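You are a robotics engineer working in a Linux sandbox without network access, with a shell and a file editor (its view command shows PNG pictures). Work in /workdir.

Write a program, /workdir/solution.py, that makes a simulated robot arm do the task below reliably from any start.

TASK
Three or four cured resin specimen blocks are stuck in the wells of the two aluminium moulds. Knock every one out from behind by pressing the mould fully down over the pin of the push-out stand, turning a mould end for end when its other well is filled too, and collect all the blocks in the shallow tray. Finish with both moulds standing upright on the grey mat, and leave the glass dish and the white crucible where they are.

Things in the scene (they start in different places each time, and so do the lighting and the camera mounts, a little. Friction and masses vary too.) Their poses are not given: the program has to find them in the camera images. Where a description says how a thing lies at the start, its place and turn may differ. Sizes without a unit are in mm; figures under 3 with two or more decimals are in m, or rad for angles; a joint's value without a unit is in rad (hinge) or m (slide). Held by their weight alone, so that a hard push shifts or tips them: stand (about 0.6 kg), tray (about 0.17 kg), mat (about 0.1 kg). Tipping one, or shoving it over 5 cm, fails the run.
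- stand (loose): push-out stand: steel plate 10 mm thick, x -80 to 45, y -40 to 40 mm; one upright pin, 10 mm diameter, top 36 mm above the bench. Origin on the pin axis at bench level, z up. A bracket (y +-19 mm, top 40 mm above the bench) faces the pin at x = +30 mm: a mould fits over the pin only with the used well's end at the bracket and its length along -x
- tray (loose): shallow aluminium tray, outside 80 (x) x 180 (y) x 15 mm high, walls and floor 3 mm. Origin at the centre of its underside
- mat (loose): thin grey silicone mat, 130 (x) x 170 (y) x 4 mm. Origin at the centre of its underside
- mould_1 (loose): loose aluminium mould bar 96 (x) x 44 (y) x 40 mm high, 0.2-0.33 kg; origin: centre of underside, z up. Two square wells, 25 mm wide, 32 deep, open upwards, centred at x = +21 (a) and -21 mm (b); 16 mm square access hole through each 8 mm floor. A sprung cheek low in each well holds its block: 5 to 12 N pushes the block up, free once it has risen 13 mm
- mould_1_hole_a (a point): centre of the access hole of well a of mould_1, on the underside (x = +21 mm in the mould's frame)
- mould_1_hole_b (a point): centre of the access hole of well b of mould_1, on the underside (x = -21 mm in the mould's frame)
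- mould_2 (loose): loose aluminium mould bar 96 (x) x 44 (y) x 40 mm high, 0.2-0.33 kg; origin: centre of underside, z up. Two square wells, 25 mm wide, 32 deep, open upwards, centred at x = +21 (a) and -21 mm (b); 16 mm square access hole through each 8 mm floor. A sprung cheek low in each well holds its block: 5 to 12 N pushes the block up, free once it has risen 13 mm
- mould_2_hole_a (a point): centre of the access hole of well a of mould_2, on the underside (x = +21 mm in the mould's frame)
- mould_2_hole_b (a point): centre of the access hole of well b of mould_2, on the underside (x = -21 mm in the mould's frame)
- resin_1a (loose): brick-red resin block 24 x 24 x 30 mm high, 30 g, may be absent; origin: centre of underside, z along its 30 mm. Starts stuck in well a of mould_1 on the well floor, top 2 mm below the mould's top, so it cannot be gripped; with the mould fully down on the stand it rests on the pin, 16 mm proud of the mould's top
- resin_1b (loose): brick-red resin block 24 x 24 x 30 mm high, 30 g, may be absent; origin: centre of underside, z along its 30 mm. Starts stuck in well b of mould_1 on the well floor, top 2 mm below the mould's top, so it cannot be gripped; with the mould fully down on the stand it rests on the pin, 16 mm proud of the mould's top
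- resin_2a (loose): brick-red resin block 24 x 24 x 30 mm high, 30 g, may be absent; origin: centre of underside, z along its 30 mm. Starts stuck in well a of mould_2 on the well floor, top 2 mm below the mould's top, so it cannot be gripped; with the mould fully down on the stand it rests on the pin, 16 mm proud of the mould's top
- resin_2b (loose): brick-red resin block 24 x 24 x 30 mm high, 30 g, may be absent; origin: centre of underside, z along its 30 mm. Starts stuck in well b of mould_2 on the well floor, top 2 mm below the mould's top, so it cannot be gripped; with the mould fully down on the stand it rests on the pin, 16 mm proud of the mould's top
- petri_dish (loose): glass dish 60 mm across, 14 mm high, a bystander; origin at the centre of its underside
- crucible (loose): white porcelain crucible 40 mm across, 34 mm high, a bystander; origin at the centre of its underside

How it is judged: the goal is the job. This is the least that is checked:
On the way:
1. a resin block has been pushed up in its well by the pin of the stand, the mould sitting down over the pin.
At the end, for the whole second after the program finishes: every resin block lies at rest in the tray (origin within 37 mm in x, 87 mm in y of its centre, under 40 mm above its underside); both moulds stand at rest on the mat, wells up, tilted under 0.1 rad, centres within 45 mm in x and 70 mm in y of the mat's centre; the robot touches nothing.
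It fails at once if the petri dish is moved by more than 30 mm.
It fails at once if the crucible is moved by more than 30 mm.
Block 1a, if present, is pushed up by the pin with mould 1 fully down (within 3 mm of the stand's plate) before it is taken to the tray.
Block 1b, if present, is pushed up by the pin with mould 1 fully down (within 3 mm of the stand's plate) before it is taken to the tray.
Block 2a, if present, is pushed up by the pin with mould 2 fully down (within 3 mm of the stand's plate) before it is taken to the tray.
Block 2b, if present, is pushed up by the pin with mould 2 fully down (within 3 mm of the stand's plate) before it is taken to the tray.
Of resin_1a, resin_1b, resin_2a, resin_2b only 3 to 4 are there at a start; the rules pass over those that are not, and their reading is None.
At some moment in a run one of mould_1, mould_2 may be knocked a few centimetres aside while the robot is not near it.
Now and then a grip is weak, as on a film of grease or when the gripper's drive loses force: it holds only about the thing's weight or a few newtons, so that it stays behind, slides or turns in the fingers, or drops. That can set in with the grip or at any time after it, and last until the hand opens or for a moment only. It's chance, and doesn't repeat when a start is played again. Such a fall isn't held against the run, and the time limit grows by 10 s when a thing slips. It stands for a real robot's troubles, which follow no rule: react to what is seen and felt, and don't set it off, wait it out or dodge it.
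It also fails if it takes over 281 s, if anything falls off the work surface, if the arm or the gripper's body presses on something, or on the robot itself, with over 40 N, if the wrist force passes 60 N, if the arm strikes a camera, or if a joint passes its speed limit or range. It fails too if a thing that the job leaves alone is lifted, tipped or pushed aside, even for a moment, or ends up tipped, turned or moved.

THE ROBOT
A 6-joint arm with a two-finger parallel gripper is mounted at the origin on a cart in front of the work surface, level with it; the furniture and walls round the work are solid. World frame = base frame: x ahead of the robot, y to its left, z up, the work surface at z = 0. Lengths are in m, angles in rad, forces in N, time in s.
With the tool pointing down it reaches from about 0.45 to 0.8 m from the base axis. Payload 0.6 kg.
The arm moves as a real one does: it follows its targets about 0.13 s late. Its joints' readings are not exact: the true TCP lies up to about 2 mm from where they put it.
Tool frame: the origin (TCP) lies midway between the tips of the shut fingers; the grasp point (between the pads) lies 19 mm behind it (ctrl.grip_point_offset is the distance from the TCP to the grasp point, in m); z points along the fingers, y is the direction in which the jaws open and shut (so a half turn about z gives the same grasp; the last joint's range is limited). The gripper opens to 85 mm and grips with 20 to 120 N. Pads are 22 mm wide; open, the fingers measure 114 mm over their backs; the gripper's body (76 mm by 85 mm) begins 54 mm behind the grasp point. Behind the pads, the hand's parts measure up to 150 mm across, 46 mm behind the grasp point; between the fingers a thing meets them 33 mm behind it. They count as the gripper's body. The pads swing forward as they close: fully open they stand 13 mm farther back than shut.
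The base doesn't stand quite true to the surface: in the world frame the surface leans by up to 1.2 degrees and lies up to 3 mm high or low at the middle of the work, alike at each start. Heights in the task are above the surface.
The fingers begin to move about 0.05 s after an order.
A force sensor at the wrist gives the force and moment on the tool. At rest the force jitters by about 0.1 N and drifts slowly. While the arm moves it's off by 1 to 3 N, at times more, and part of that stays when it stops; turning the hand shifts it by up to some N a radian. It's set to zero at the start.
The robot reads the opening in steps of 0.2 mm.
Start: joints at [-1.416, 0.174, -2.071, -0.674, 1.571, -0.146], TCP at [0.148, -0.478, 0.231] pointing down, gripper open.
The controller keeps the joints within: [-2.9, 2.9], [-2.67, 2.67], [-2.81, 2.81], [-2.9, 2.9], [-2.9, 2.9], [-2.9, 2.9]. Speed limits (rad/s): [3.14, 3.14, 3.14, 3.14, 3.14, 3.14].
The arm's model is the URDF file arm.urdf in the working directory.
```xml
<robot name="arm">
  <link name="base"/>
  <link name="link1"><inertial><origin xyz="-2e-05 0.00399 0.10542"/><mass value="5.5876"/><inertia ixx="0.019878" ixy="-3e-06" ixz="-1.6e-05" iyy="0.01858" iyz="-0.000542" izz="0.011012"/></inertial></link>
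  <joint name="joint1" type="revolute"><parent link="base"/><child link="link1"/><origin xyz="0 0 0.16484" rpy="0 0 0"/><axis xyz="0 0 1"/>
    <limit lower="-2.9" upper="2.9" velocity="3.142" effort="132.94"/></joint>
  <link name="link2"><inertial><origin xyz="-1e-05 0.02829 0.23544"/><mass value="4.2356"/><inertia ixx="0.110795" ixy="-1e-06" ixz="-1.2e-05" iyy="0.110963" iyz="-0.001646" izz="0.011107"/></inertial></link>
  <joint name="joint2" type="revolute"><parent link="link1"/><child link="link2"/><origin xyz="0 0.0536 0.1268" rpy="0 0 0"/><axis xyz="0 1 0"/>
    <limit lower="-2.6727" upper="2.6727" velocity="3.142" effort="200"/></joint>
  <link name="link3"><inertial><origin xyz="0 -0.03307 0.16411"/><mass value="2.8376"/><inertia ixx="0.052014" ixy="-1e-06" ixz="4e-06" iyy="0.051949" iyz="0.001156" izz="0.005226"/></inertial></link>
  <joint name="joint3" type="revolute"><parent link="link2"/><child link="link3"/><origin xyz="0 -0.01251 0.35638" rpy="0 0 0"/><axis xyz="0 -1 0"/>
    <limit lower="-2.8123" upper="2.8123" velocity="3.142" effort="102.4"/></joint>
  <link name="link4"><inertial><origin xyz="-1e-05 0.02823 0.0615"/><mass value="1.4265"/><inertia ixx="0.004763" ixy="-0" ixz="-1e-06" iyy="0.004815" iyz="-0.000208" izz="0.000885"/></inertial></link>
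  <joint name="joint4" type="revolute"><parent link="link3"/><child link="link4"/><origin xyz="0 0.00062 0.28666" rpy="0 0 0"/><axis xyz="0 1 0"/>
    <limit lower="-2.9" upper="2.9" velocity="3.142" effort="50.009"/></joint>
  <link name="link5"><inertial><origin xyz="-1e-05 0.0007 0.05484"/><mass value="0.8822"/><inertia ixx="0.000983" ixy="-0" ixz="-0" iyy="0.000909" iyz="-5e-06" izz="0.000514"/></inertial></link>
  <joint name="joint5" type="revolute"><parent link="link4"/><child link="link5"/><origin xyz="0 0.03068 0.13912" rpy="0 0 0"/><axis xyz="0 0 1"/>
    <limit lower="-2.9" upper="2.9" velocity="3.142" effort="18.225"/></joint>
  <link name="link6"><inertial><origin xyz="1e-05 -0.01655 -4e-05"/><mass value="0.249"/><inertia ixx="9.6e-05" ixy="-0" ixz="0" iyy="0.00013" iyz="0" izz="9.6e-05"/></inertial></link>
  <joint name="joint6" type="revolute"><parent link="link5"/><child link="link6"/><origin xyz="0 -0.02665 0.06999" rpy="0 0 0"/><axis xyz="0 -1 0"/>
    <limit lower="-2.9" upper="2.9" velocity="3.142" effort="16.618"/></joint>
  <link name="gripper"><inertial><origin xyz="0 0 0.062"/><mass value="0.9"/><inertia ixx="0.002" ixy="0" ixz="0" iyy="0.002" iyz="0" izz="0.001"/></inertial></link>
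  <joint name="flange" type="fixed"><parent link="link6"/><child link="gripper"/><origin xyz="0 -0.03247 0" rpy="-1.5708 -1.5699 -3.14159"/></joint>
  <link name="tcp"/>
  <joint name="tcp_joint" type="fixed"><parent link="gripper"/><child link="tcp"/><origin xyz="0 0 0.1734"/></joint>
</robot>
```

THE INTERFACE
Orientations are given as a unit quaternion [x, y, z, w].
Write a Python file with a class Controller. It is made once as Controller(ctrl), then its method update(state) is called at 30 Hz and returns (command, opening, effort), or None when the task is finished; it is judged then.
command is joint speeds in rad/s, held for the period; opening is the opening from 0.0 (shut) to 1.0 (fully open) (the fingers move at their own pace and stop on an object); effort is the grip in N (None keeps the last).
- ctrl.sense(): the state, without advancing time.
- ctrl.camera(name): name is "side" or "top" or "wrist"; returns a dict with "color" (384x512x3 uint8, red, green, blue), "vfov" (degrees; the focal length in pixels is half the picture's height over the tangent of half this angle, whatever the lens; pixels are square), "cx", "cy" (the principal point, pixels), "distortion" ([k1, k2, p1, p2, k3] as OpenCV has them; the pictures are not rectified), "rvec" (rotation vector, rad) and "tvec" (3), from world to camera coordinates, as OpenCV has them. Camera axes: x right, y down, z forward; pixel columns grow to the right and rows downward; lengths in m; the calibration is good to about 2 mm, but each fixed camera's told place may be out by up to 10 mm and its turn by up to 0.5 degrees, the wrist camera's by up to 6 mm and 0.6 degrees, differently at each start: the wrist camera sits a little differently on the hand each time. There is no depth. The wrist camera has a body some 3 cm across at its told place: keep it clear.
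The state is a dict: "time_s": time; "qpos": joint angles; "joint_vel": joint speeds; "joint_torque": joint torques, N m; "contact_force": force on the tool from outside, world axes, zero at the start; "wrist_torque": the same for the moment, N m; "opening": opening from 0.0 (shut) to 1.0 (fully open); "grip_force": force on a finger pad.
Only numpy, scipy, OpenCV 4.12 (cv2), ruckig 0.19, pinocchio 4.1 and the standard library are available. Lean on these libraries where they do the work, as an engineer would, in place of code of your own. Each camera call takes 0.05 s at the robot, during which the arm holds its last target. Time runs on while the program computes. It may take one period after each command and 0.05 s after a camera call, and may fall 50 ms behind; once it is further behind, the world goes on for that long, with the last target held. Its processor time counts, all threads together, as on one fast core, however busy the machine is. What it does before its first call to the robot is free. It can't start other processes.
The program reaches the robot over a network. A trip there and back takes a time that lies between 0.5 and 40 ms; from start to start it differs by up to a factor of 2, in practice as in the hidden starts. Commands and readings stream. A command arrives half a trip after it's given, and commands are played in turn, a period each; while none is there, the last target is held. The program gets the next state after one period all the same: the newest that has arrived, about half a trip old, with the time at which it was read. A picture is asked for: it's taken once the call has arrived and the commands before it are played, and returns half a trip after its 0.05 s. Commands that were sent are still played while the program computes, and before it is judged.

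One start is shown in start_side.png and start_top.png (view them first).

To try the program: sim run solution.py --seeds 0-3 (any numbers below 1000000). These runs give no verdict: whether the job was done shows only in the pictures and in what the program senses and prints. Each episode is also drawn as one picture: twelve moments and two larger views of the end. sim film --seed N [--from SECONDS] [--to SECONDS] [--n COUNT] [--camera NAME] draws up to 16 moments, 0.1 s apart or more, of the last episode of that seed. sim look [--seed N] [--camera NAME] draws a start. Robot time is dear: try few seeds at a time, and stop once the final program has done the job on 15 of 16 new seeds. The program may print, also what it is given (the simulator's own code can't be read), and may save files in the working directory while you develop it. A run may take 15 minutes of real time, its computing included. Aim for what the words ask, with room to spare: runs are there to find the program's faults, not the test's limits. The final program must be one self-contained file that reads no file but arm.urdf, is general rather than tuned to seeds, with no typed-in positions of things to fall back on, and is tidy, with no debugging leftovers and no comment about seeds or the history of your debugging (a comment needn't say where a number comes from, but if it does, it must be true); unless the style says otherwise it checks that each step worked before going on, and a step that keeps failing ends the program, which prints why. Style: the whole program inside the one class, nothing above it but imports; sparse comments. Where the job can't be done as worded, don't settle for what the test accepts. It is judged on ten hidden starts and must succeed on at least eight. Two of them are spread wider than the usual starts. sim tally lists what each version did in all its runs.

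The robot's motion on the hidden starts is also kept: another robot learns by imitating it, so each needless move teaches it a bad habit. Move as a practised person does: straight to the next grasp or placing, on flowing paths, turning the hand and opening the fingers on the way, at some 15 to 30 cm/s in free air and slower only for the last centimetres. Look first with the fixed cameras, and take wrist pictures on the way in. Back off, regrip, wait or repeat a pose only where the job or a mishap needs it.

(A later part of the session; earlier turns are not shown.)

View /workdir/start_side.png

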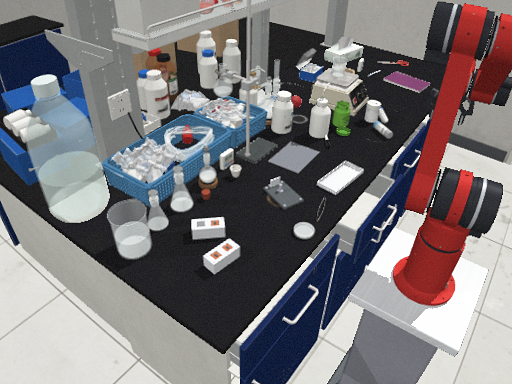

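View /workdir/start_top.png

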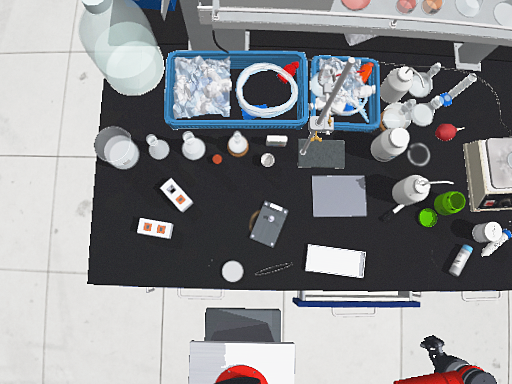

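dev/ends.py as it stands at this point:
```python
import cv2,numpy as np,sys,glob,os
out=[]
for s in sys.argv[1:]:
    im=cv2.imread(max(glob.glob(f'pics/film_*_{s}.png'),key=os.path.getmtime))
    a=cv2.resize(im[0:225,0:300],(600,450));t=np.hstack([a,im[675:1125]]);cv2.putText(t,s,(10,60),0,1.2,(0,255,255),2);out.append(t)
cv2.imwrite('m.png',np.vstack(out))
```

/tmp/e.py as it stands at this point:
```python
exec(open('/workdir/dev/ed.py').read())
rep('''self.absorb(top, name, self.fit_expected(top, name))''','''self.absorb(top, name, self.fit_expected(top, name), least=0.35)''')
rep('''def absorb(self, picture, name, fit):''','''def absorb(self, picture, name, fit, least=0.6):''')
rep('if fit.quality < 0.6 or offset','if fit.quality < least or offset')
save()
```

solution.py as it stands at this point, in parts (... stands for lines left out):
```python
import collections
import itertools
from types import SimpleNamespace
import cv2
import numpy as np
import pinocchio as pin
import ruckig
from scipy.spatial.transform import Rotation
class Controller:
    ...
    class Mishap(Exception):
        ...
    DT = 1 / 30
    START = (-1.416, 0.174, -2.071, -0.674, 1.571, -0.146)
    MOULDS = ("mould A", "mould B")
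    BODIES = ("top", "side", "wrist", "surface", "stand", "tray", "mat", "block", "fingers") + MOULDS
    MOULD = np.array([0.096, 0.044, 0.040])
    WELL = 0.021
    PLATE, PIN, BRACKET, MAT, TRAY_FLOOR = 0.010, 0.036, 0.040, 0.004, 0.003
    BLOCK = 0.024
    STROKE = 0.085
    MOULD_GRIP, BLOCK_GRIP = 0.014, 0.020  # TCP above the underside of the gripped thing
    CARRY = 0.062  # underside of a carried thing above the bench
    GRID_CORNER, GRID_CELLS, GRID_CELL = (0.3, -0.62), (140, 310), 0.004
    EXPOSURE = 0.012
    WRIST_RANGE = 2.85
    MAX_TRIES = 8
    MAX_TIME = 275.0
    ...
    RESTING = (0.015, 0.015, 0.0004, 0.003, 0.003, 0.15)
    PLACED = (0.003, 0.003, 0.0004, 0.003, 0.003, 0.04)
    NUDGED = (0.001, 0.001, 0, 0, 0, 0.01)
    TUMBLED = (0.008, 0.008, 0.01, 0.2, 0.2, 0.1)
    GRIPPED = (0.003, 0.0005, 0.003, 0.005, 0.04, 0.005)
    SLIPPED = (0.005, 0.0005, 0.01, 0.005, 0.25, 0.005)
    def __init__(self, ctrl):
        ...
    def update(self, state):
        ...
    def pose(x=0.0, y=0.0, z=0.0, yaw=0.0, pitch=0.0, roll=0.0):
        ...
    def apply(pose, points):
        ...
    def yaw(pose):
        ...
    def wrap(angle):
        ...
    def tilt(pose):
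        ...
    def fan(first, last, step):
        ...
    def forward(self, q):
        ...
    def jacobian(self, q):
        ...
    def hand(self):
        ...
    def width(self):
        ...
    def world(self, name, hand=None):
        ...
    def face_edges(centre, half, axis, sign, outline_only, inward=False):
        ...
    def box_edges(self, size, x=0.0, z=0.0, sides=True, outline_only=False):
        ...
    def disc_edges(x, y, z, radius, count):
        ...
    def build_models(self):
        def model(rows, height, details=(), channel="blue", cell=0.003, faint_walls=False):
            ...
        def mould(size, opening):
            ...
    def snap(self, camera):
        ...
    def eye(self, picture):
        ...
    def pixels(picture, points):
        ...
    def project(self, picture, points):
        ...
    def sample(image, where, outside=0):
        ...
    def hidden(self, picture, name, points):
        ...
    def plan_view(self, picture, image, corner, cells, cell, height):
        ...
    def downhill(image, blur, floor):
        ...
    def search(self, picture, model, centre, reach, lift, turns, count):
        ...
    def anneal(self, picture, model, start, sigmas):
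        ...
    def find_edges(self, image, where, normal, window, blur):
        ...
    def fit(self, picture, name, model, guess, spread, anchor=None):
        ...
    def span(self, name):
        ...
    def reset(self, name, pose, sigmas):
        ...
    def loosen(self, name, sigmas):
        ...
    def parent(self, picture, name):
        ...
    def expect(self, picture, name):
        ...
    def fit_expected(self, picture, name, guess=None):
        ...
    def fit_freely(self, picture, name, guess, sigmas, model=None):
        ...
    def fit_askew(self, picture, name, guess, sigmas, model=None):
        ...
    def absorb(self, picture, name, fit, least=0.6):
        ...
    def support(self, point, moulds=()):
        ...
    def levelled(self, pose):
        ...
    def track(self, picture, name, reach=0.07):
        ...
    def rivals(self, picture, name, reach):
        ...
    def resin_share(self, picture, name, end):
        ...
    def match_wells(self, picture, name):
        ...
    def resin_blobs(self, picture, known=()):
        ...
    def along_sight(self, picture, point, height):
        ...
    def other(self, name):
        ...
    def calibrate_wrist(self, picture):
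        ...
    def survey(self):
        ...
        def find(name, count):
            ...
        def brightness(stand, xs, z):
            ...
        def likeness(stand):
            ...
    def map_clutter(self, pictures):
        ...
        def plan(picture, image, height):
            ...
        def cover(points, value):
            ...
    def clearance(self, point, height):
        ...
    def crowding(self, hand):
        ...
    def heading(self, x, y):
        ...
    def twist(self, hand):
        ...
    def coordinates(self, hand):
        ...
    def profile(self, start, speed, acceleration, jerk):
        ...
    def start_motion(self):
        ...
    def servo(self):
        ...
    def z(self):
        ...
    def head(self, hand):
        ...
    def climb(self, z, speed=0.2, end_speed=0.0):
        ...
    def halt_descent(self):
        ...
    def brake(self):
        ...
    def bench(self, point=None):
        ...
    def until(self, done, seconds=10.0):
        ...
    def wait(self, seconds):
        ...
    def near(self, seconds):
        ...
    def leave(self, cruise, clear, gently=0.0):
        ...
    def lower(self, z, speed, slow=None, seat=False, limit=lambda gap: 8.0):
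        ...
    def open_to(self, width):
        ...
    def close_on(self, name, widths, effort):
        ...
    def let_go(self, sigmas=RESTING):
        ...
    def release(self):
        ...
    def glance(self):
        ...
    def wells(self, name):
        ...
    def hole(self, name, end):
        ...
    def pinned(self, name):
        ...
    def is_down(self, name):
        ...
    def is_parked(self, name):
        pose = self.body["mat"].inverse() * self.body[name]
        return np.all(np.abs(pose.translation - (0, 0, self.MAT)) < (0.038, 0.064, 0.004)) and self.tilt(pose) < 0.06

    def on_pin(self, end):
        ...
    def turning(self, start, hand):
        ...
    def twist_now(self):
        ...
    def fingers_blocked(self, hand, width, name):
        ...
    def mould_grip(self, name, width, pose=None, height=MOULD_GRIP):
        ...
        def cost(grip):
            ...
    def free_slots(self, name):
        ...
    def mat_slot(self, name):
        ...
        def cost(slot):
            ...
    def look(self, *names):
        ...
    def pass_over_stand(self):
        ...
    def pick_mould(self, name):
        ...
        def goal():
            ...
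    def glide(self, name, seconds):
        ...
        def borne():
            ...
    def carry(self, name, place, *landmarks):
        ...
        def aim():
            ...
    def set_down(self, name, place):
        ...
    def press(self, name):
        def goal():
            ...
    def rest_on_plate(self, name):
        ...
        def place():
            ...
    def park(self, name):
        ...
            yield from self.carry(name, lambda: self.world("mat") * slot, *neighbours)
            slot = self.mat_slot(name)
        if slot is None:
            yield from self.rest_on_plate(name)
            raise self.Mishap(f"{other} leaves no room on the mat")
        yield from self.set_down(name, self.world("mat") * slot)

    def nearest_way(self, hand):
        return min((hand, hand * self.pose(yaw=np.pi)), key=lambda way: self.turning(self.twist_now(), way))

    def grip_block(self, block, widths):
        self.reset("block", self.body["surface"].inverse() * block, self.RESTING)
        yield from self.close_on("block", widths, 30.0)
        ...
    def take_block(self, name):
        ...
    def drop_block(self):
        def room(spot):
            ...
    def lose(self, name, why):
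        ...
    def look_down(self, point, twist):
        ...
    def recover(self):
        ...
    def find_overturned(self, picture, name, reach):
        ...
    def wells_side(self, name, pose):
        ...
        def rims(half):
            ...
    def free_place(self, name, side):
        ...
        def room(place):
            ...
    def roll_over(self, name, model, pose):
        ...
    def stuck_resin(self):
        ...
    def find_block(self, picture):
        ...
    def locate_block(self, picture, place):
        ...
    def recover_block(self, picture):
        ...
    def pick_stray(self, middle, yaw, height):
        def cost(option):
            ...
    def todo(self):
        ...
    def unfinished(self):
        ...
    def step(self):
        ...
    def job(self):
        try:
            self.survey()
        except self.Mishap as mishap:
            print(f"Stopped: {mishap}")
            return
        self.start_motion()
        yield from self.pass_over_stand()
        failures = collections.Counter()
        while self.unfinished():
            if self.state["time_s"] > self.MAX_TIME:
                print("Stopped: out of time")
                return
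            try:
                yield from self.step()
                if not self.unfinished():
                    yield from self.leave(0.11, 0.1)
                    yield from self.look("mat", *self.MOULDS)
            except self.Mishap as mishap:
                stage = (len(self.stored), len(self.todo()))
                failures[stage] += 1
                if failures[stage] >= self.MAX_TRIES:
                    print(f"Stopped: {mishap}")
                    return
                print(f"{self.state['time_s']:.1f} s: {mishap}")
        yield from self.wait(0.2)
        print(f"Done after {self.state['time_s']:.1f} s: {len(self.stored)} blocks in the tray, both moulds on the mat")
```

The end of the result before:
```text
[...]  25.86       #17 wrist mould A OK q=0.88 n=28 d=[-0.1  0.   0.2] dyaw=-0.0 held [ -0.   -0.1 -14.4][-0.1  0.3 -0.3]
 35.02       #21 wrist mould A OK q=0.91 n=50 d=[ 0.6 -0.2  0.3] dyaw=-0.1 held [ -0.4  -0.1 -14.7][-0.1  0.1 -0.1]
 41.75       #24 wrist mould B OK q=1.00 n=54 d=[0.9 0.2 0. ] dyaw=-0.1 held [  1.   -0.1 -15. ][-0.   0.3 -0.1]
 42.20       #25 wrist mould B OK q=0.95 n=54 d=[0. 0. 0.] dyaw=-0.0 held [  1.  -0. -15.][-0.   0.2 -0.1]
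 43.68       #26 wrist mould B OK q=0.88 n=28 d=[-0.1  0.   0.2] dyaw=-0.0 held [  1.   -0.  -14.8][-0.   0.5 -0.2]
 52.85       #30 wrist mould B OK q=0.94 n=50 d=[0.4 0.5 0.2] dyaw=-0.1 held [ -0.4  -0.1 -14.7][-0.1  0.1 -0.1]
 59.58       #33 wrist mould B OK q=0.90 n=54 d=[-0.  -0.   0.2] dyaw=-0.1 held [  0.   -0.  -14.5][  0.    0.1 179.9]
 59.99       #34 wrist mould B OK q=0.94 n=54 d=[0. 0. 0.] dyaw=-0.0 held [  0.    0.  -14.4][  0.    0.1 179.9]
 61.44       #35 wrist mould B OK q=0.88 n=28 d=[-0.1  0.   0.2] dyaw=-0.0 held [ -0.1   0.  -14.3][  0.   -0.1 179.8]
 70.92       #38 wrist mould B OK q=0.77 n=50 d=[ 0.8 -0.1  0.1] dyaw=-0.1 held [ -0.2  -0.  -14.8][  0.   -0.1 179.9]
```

```bash
cd /workdir && cat > /tmp/e.py <<'E'
exec(open('/workdir/dev/ed.py').read())
rep('< (0.038, 0.064, 0.004))','< (0.026, 0.064, 0.004))')
rep('''                    yield from self.leave(0.11, 0.1)
                    yield from self.look("mat", *self.MOULDS)
''','''                    yield from self.inspect_mat()
''')
rep('''        yield from self.wait(0.2)
        print(f"Done''','''        print(f"Done''')
rep('''    def nearest_way(self''','''    def inspect_mat(self):
        yield from self.leave(0.13, 0.13)
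        yield from self.wait(0.2)
        seen = yield from self.look("mat", *self.MOULDS)
        for name in self.MOULDS:
            if name not in seen:
                raise self.lose(name, "is not seen on the mat")

    def nearest_way(self''')
save()
E
python /tmp/e.py; md5sum solution.py; sim run solution.py --seeds 101 && sim run solution.py --seeds 200-202 && python dev/ends.py 101 200 201 202
```

View /workdir/m.png

```text
3340f243a20654252e363a133b3e6571  solution.py
seed 101: ran (73.28 s, 0.18 s of it while the program computed)
  peaks (forces smoothed over 0.04 s; joint_speed as a share of its limit): {'wrist_N': 11.52, 'joint_speed': 0.64}
  printed:
    Done after 72.0 s: 4 blocks in the tray, both moulds on the mat
seed 101 drawn, picture: /workdir/pics/film_32_101.png
1 run
seed 200: ran (47.68 s, 0.18 s of it while the program computed)
  peaks (forces smoothed over 0.04 s; joint_speed as a share of its limit): {'wrist_N': 7.66, 'joint_speed': 0.64}
  printed:
    Done after 46.4 s: 3 blocks in the tray, both moulds on the mat
seed 201: ran (58.58 s, 0.28 s of it while the program computed)
  peaks (forces smoothed over 0.04 s; joint_speed as a share of its limit): {'wrist_N': 6.96, 'joint_speed': 0.64}
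  printed:
    9.9 s: block slipped out of the fingers
    Done after 57.3 s: 4 blocks in the tray, both moulds on the mat
seed 202: ran (66.13 s, 0.18 s of it while the program computed)
  peaks (forces smoothed over 0.04 s; joint_speed as a share of its limit): {'wrist_N': 9.05, 'joint_speed': 0.64}
  printed:
    53.5 s: mould A slipped out of the fingers
    Done after 64.8 s: 4 blocks in the tray, both moulds on the mat
seed 200 drawn, picture: /workdir/pics/film_35_200.png
seed 201 drawn, picture: /workdir/pics/film_35_201.png
seed 202 drawn, picture: /workdir/pics/film_35_202.png
3 run
```

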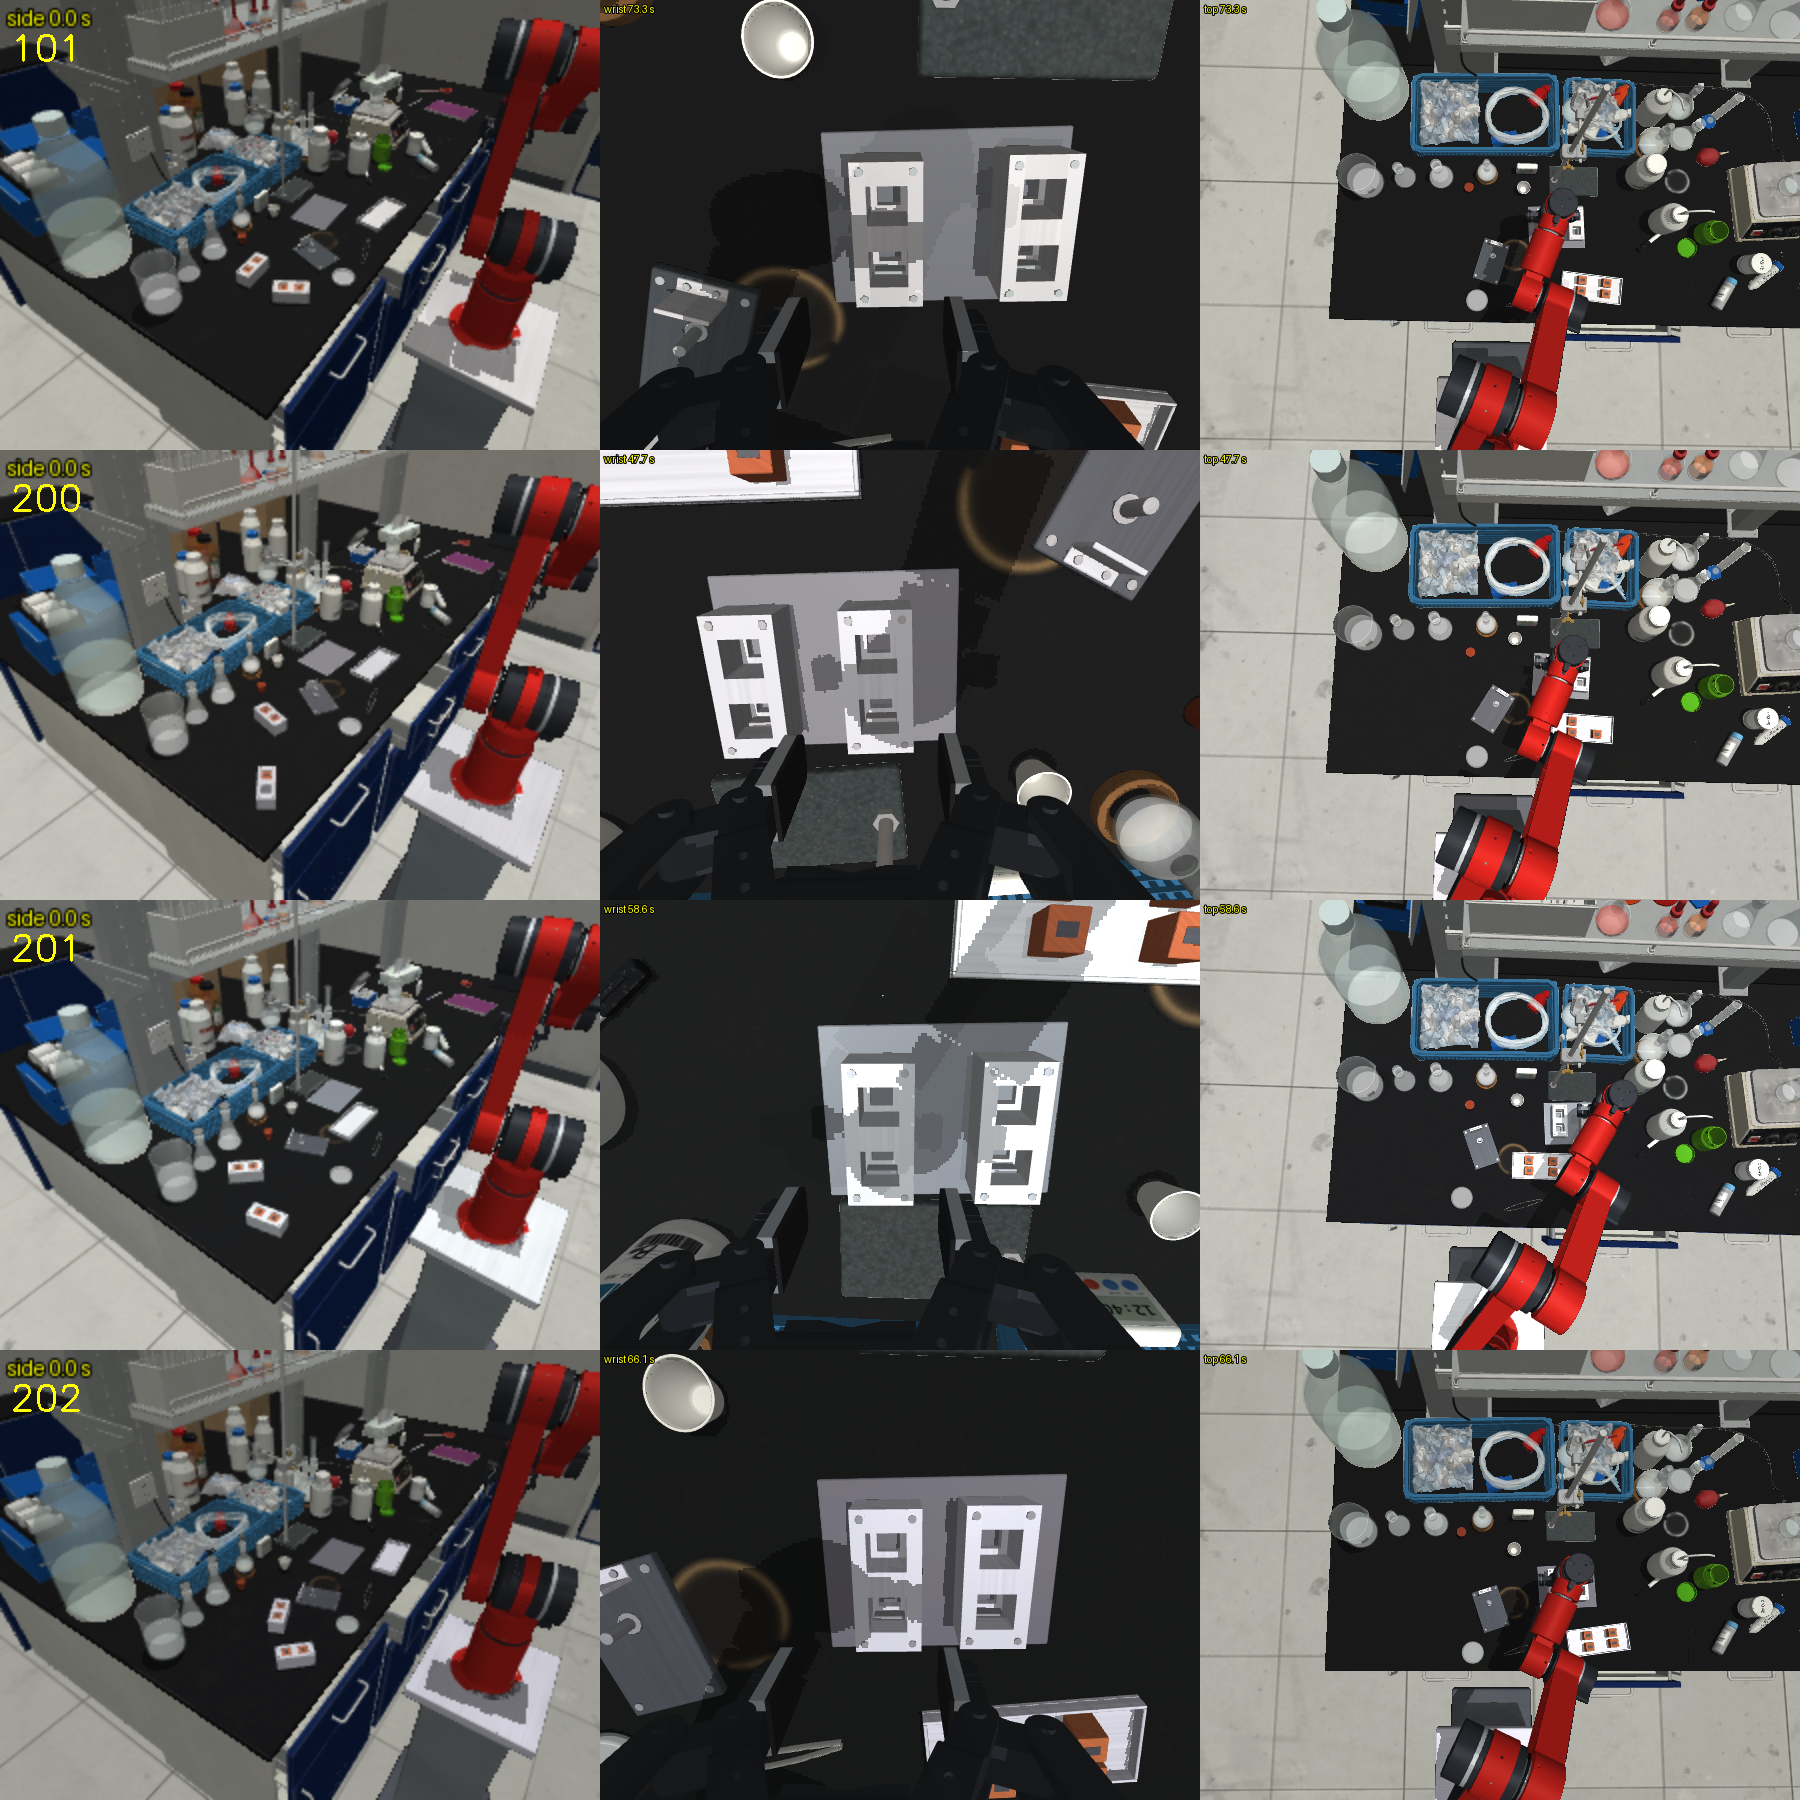

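```bash
cd /workdir && sim run solution.py --seeds 203-206 | grep -v drawn && python dev/ends.py 203 204 205 206
```

View /workdir/m.png

```text
seed 203: ran (58.94 s, 0.17 s of it while the program computed)
  peaks (forces smoothed over 0.04 s; joint_speed as a share of its limit): {'wrist_N': 11.93, 'joint_speed': 0.64}
  printed:
    43.9 s: mould A did not go fully down
    Done after 57.6 s: 3 blocks in the tray, both moulds on the mat
seed 204: ran (62.72 s, 0.18 s of it while the program computed)
  peaks (forces smoothed over 0.04 s; joint_speed as a share of its limit): {'wrist_N': 13.43, 'joint_speed': 0.64}
  printed:
    5.5 s: mould A slipped out of the fingers
    37.1 s: mould A slipped out of the fingers
    Done after 61.4 s: 3 blocks in the tray, both moulds on the mat
seed 205: ran (69.21 s, 0.18 s of it while the program computed)
  peaks (forces smoothed over 0.04 s; joint_speed as a share of its limit): {'wrist_N': 9.72, 'joint_speed': 0.64}
  printed:
    Done after 67.9 s: 4 blocks in the tray, both moulds on the mat
seed 206: ran (70.11 s, 0.35 s of it while the program computed)
  peaks (forces smoothed over 0.04 s; joint_speed as a share of its limit): {'wrist_N': 6.83, 'joint_speed': 0.64}
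  printed:
    20.4 s: block slipped out of the fingers
    23.6 s: block slipped out of the fingers
    Done after 68.8 s: 4 blocks in the tray, both moulds on the mat
4 run
```

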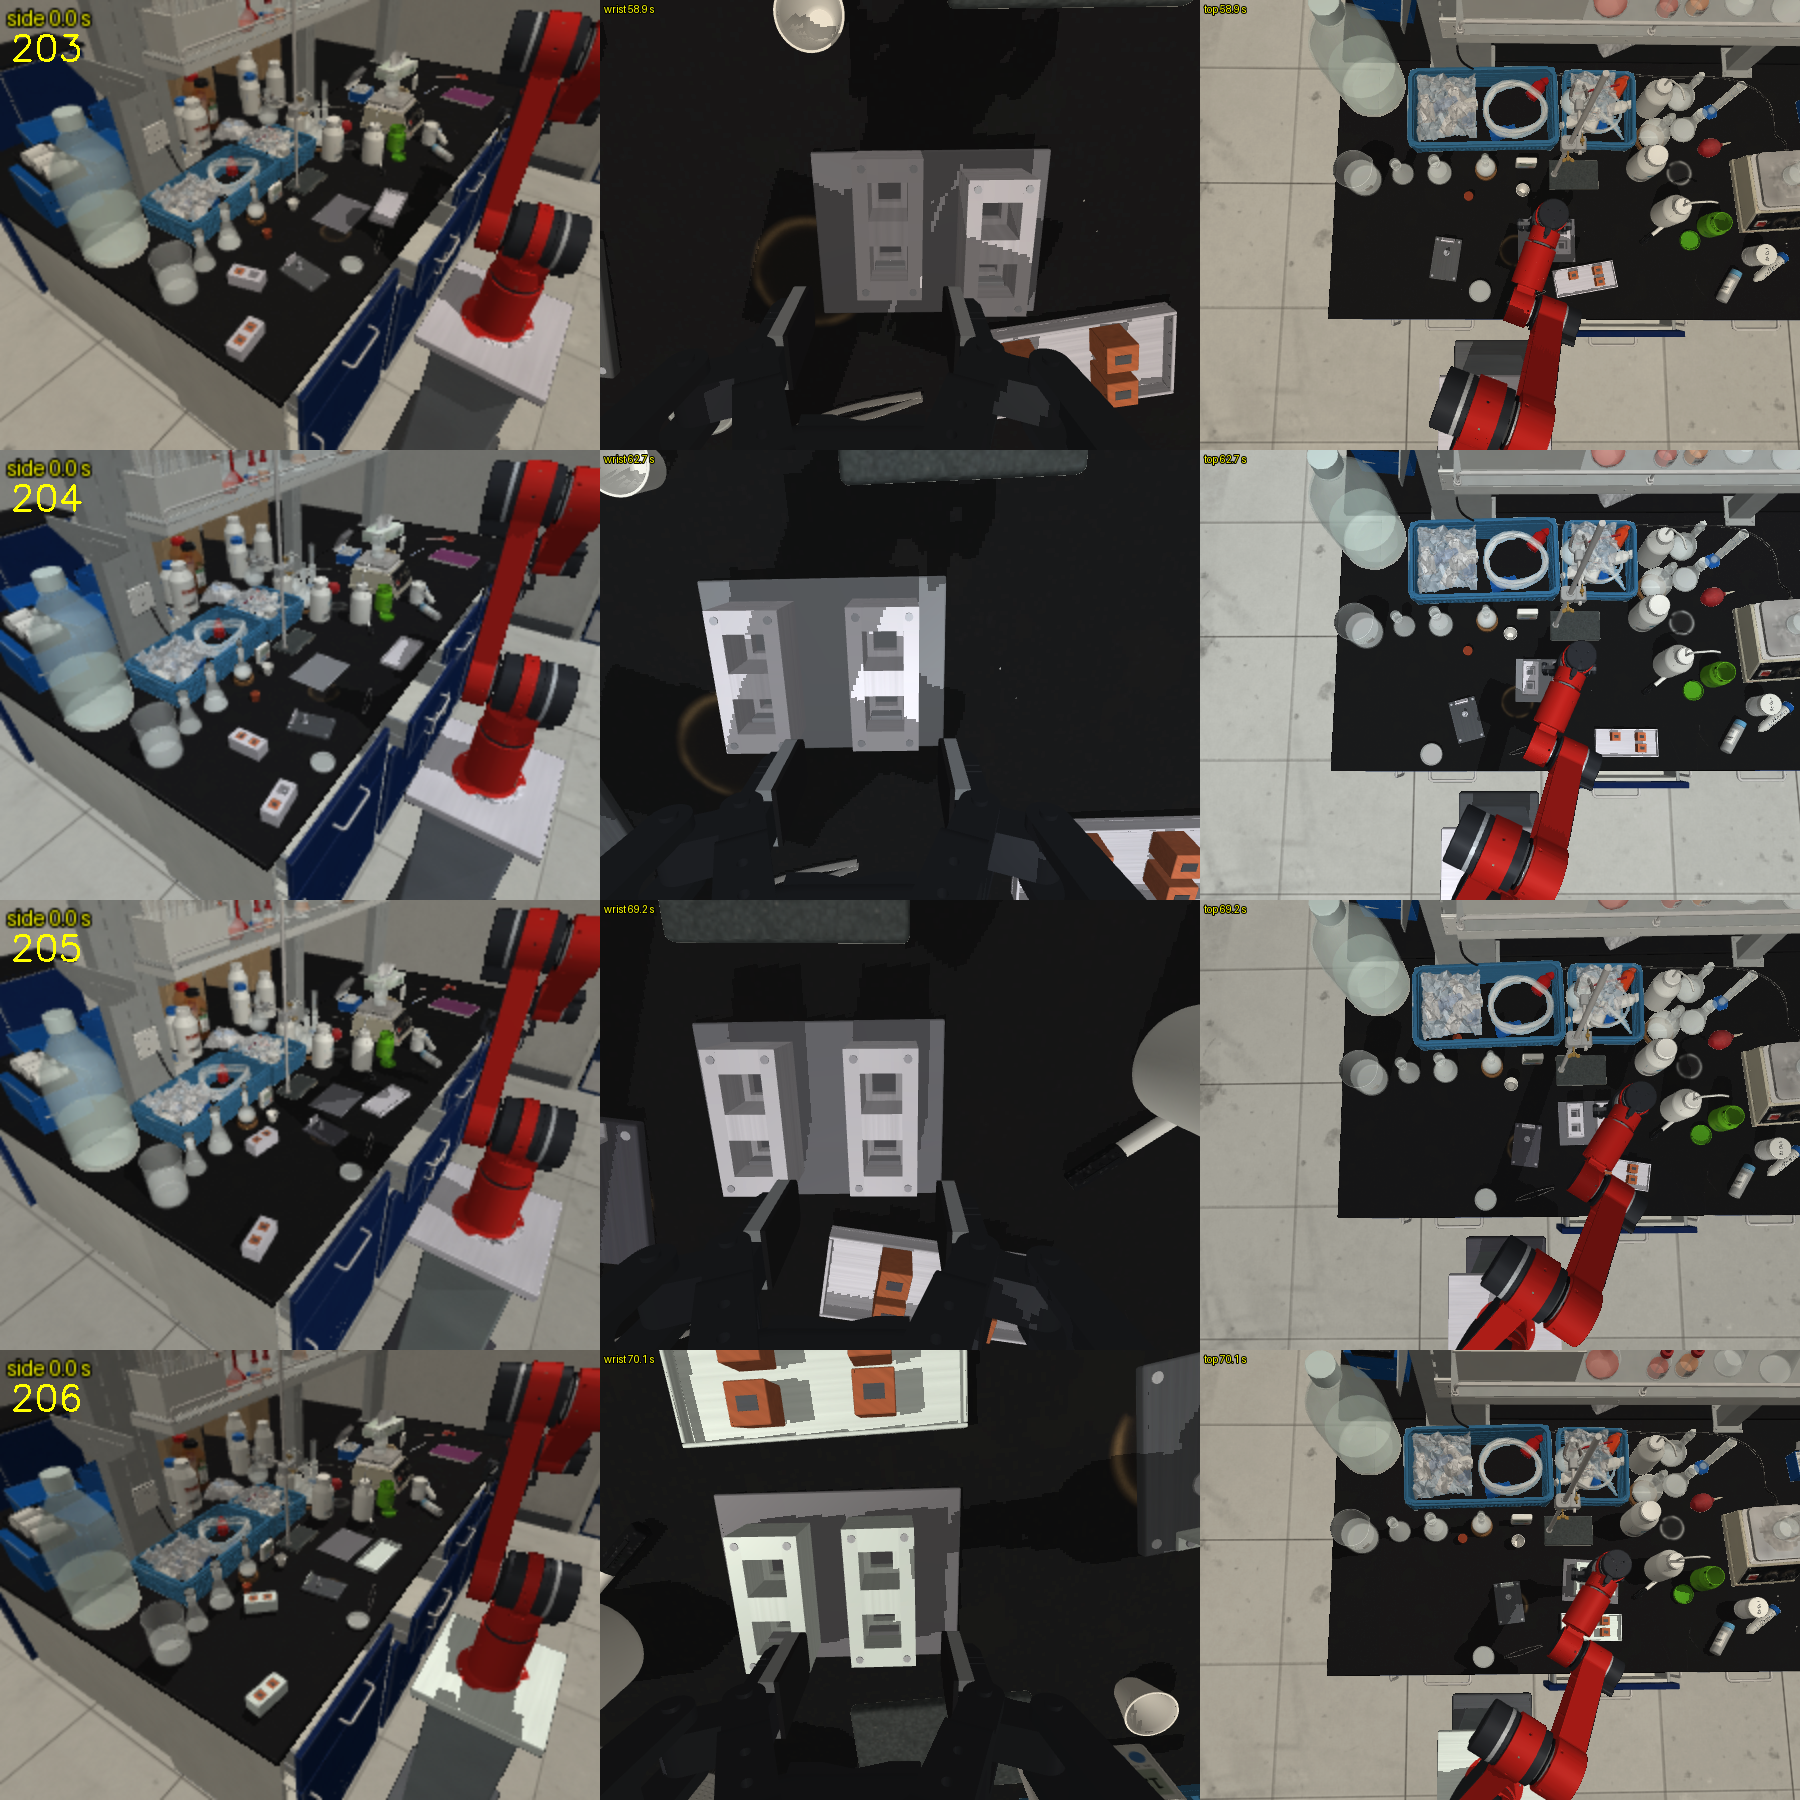

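```bash
cd /workdir && sim run solution.py --seeds 207-210 | grep -v drawn && python dev/ends.py 207 208 209 210
```

View /workdir/m.png

```text
seed 207: ran (75.16 s, 0.17 s of it while the program computed)
  peaks (forces smoothed over 0.04 s; joint_speed as a share of its limit): {'wrist_N': 10.5, 'joint_speed': 0.64}
  printed:
    Done after 73.9 s: 4 blocks in the tray, both moulds on the mat
seed 208: ran (77.53 s, 0.18 s of it while the program computed)
  peaks (forces smoothed over 0.04 s; joint_speed as a share of its limit): {'wrist_N': 10.63, 'joint_speed': 0.64}
  printed:
    33.9 s: mould B slipped out of the fingers
    Done after 76.2 s: 4 blocks in the tray, both moulds on the mat
seed 209: ran (57.78 s, 0.17 s of it while the program computed)
  peaks (forces smoothed over 0.04 s; joint_speed as a share of its limit): {'wrist_N': 6.26, 'joint_speed': 0.64}
  printed:
    Done after 56.5 s: 4 blocks in the tray, both moulds on the mat
seed 210: ran (49.1 s, 0.18 s of it while the program computed)
  peaks (forces smoothed over 0.04 s; joint_speed as a share of its limit): {'wrist_N': 7.13, 'joint_speed': 0.64}
  printed:
    Done after 47.8 s: 3 blocks in the tray, both moulds on the mat
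4 run
```

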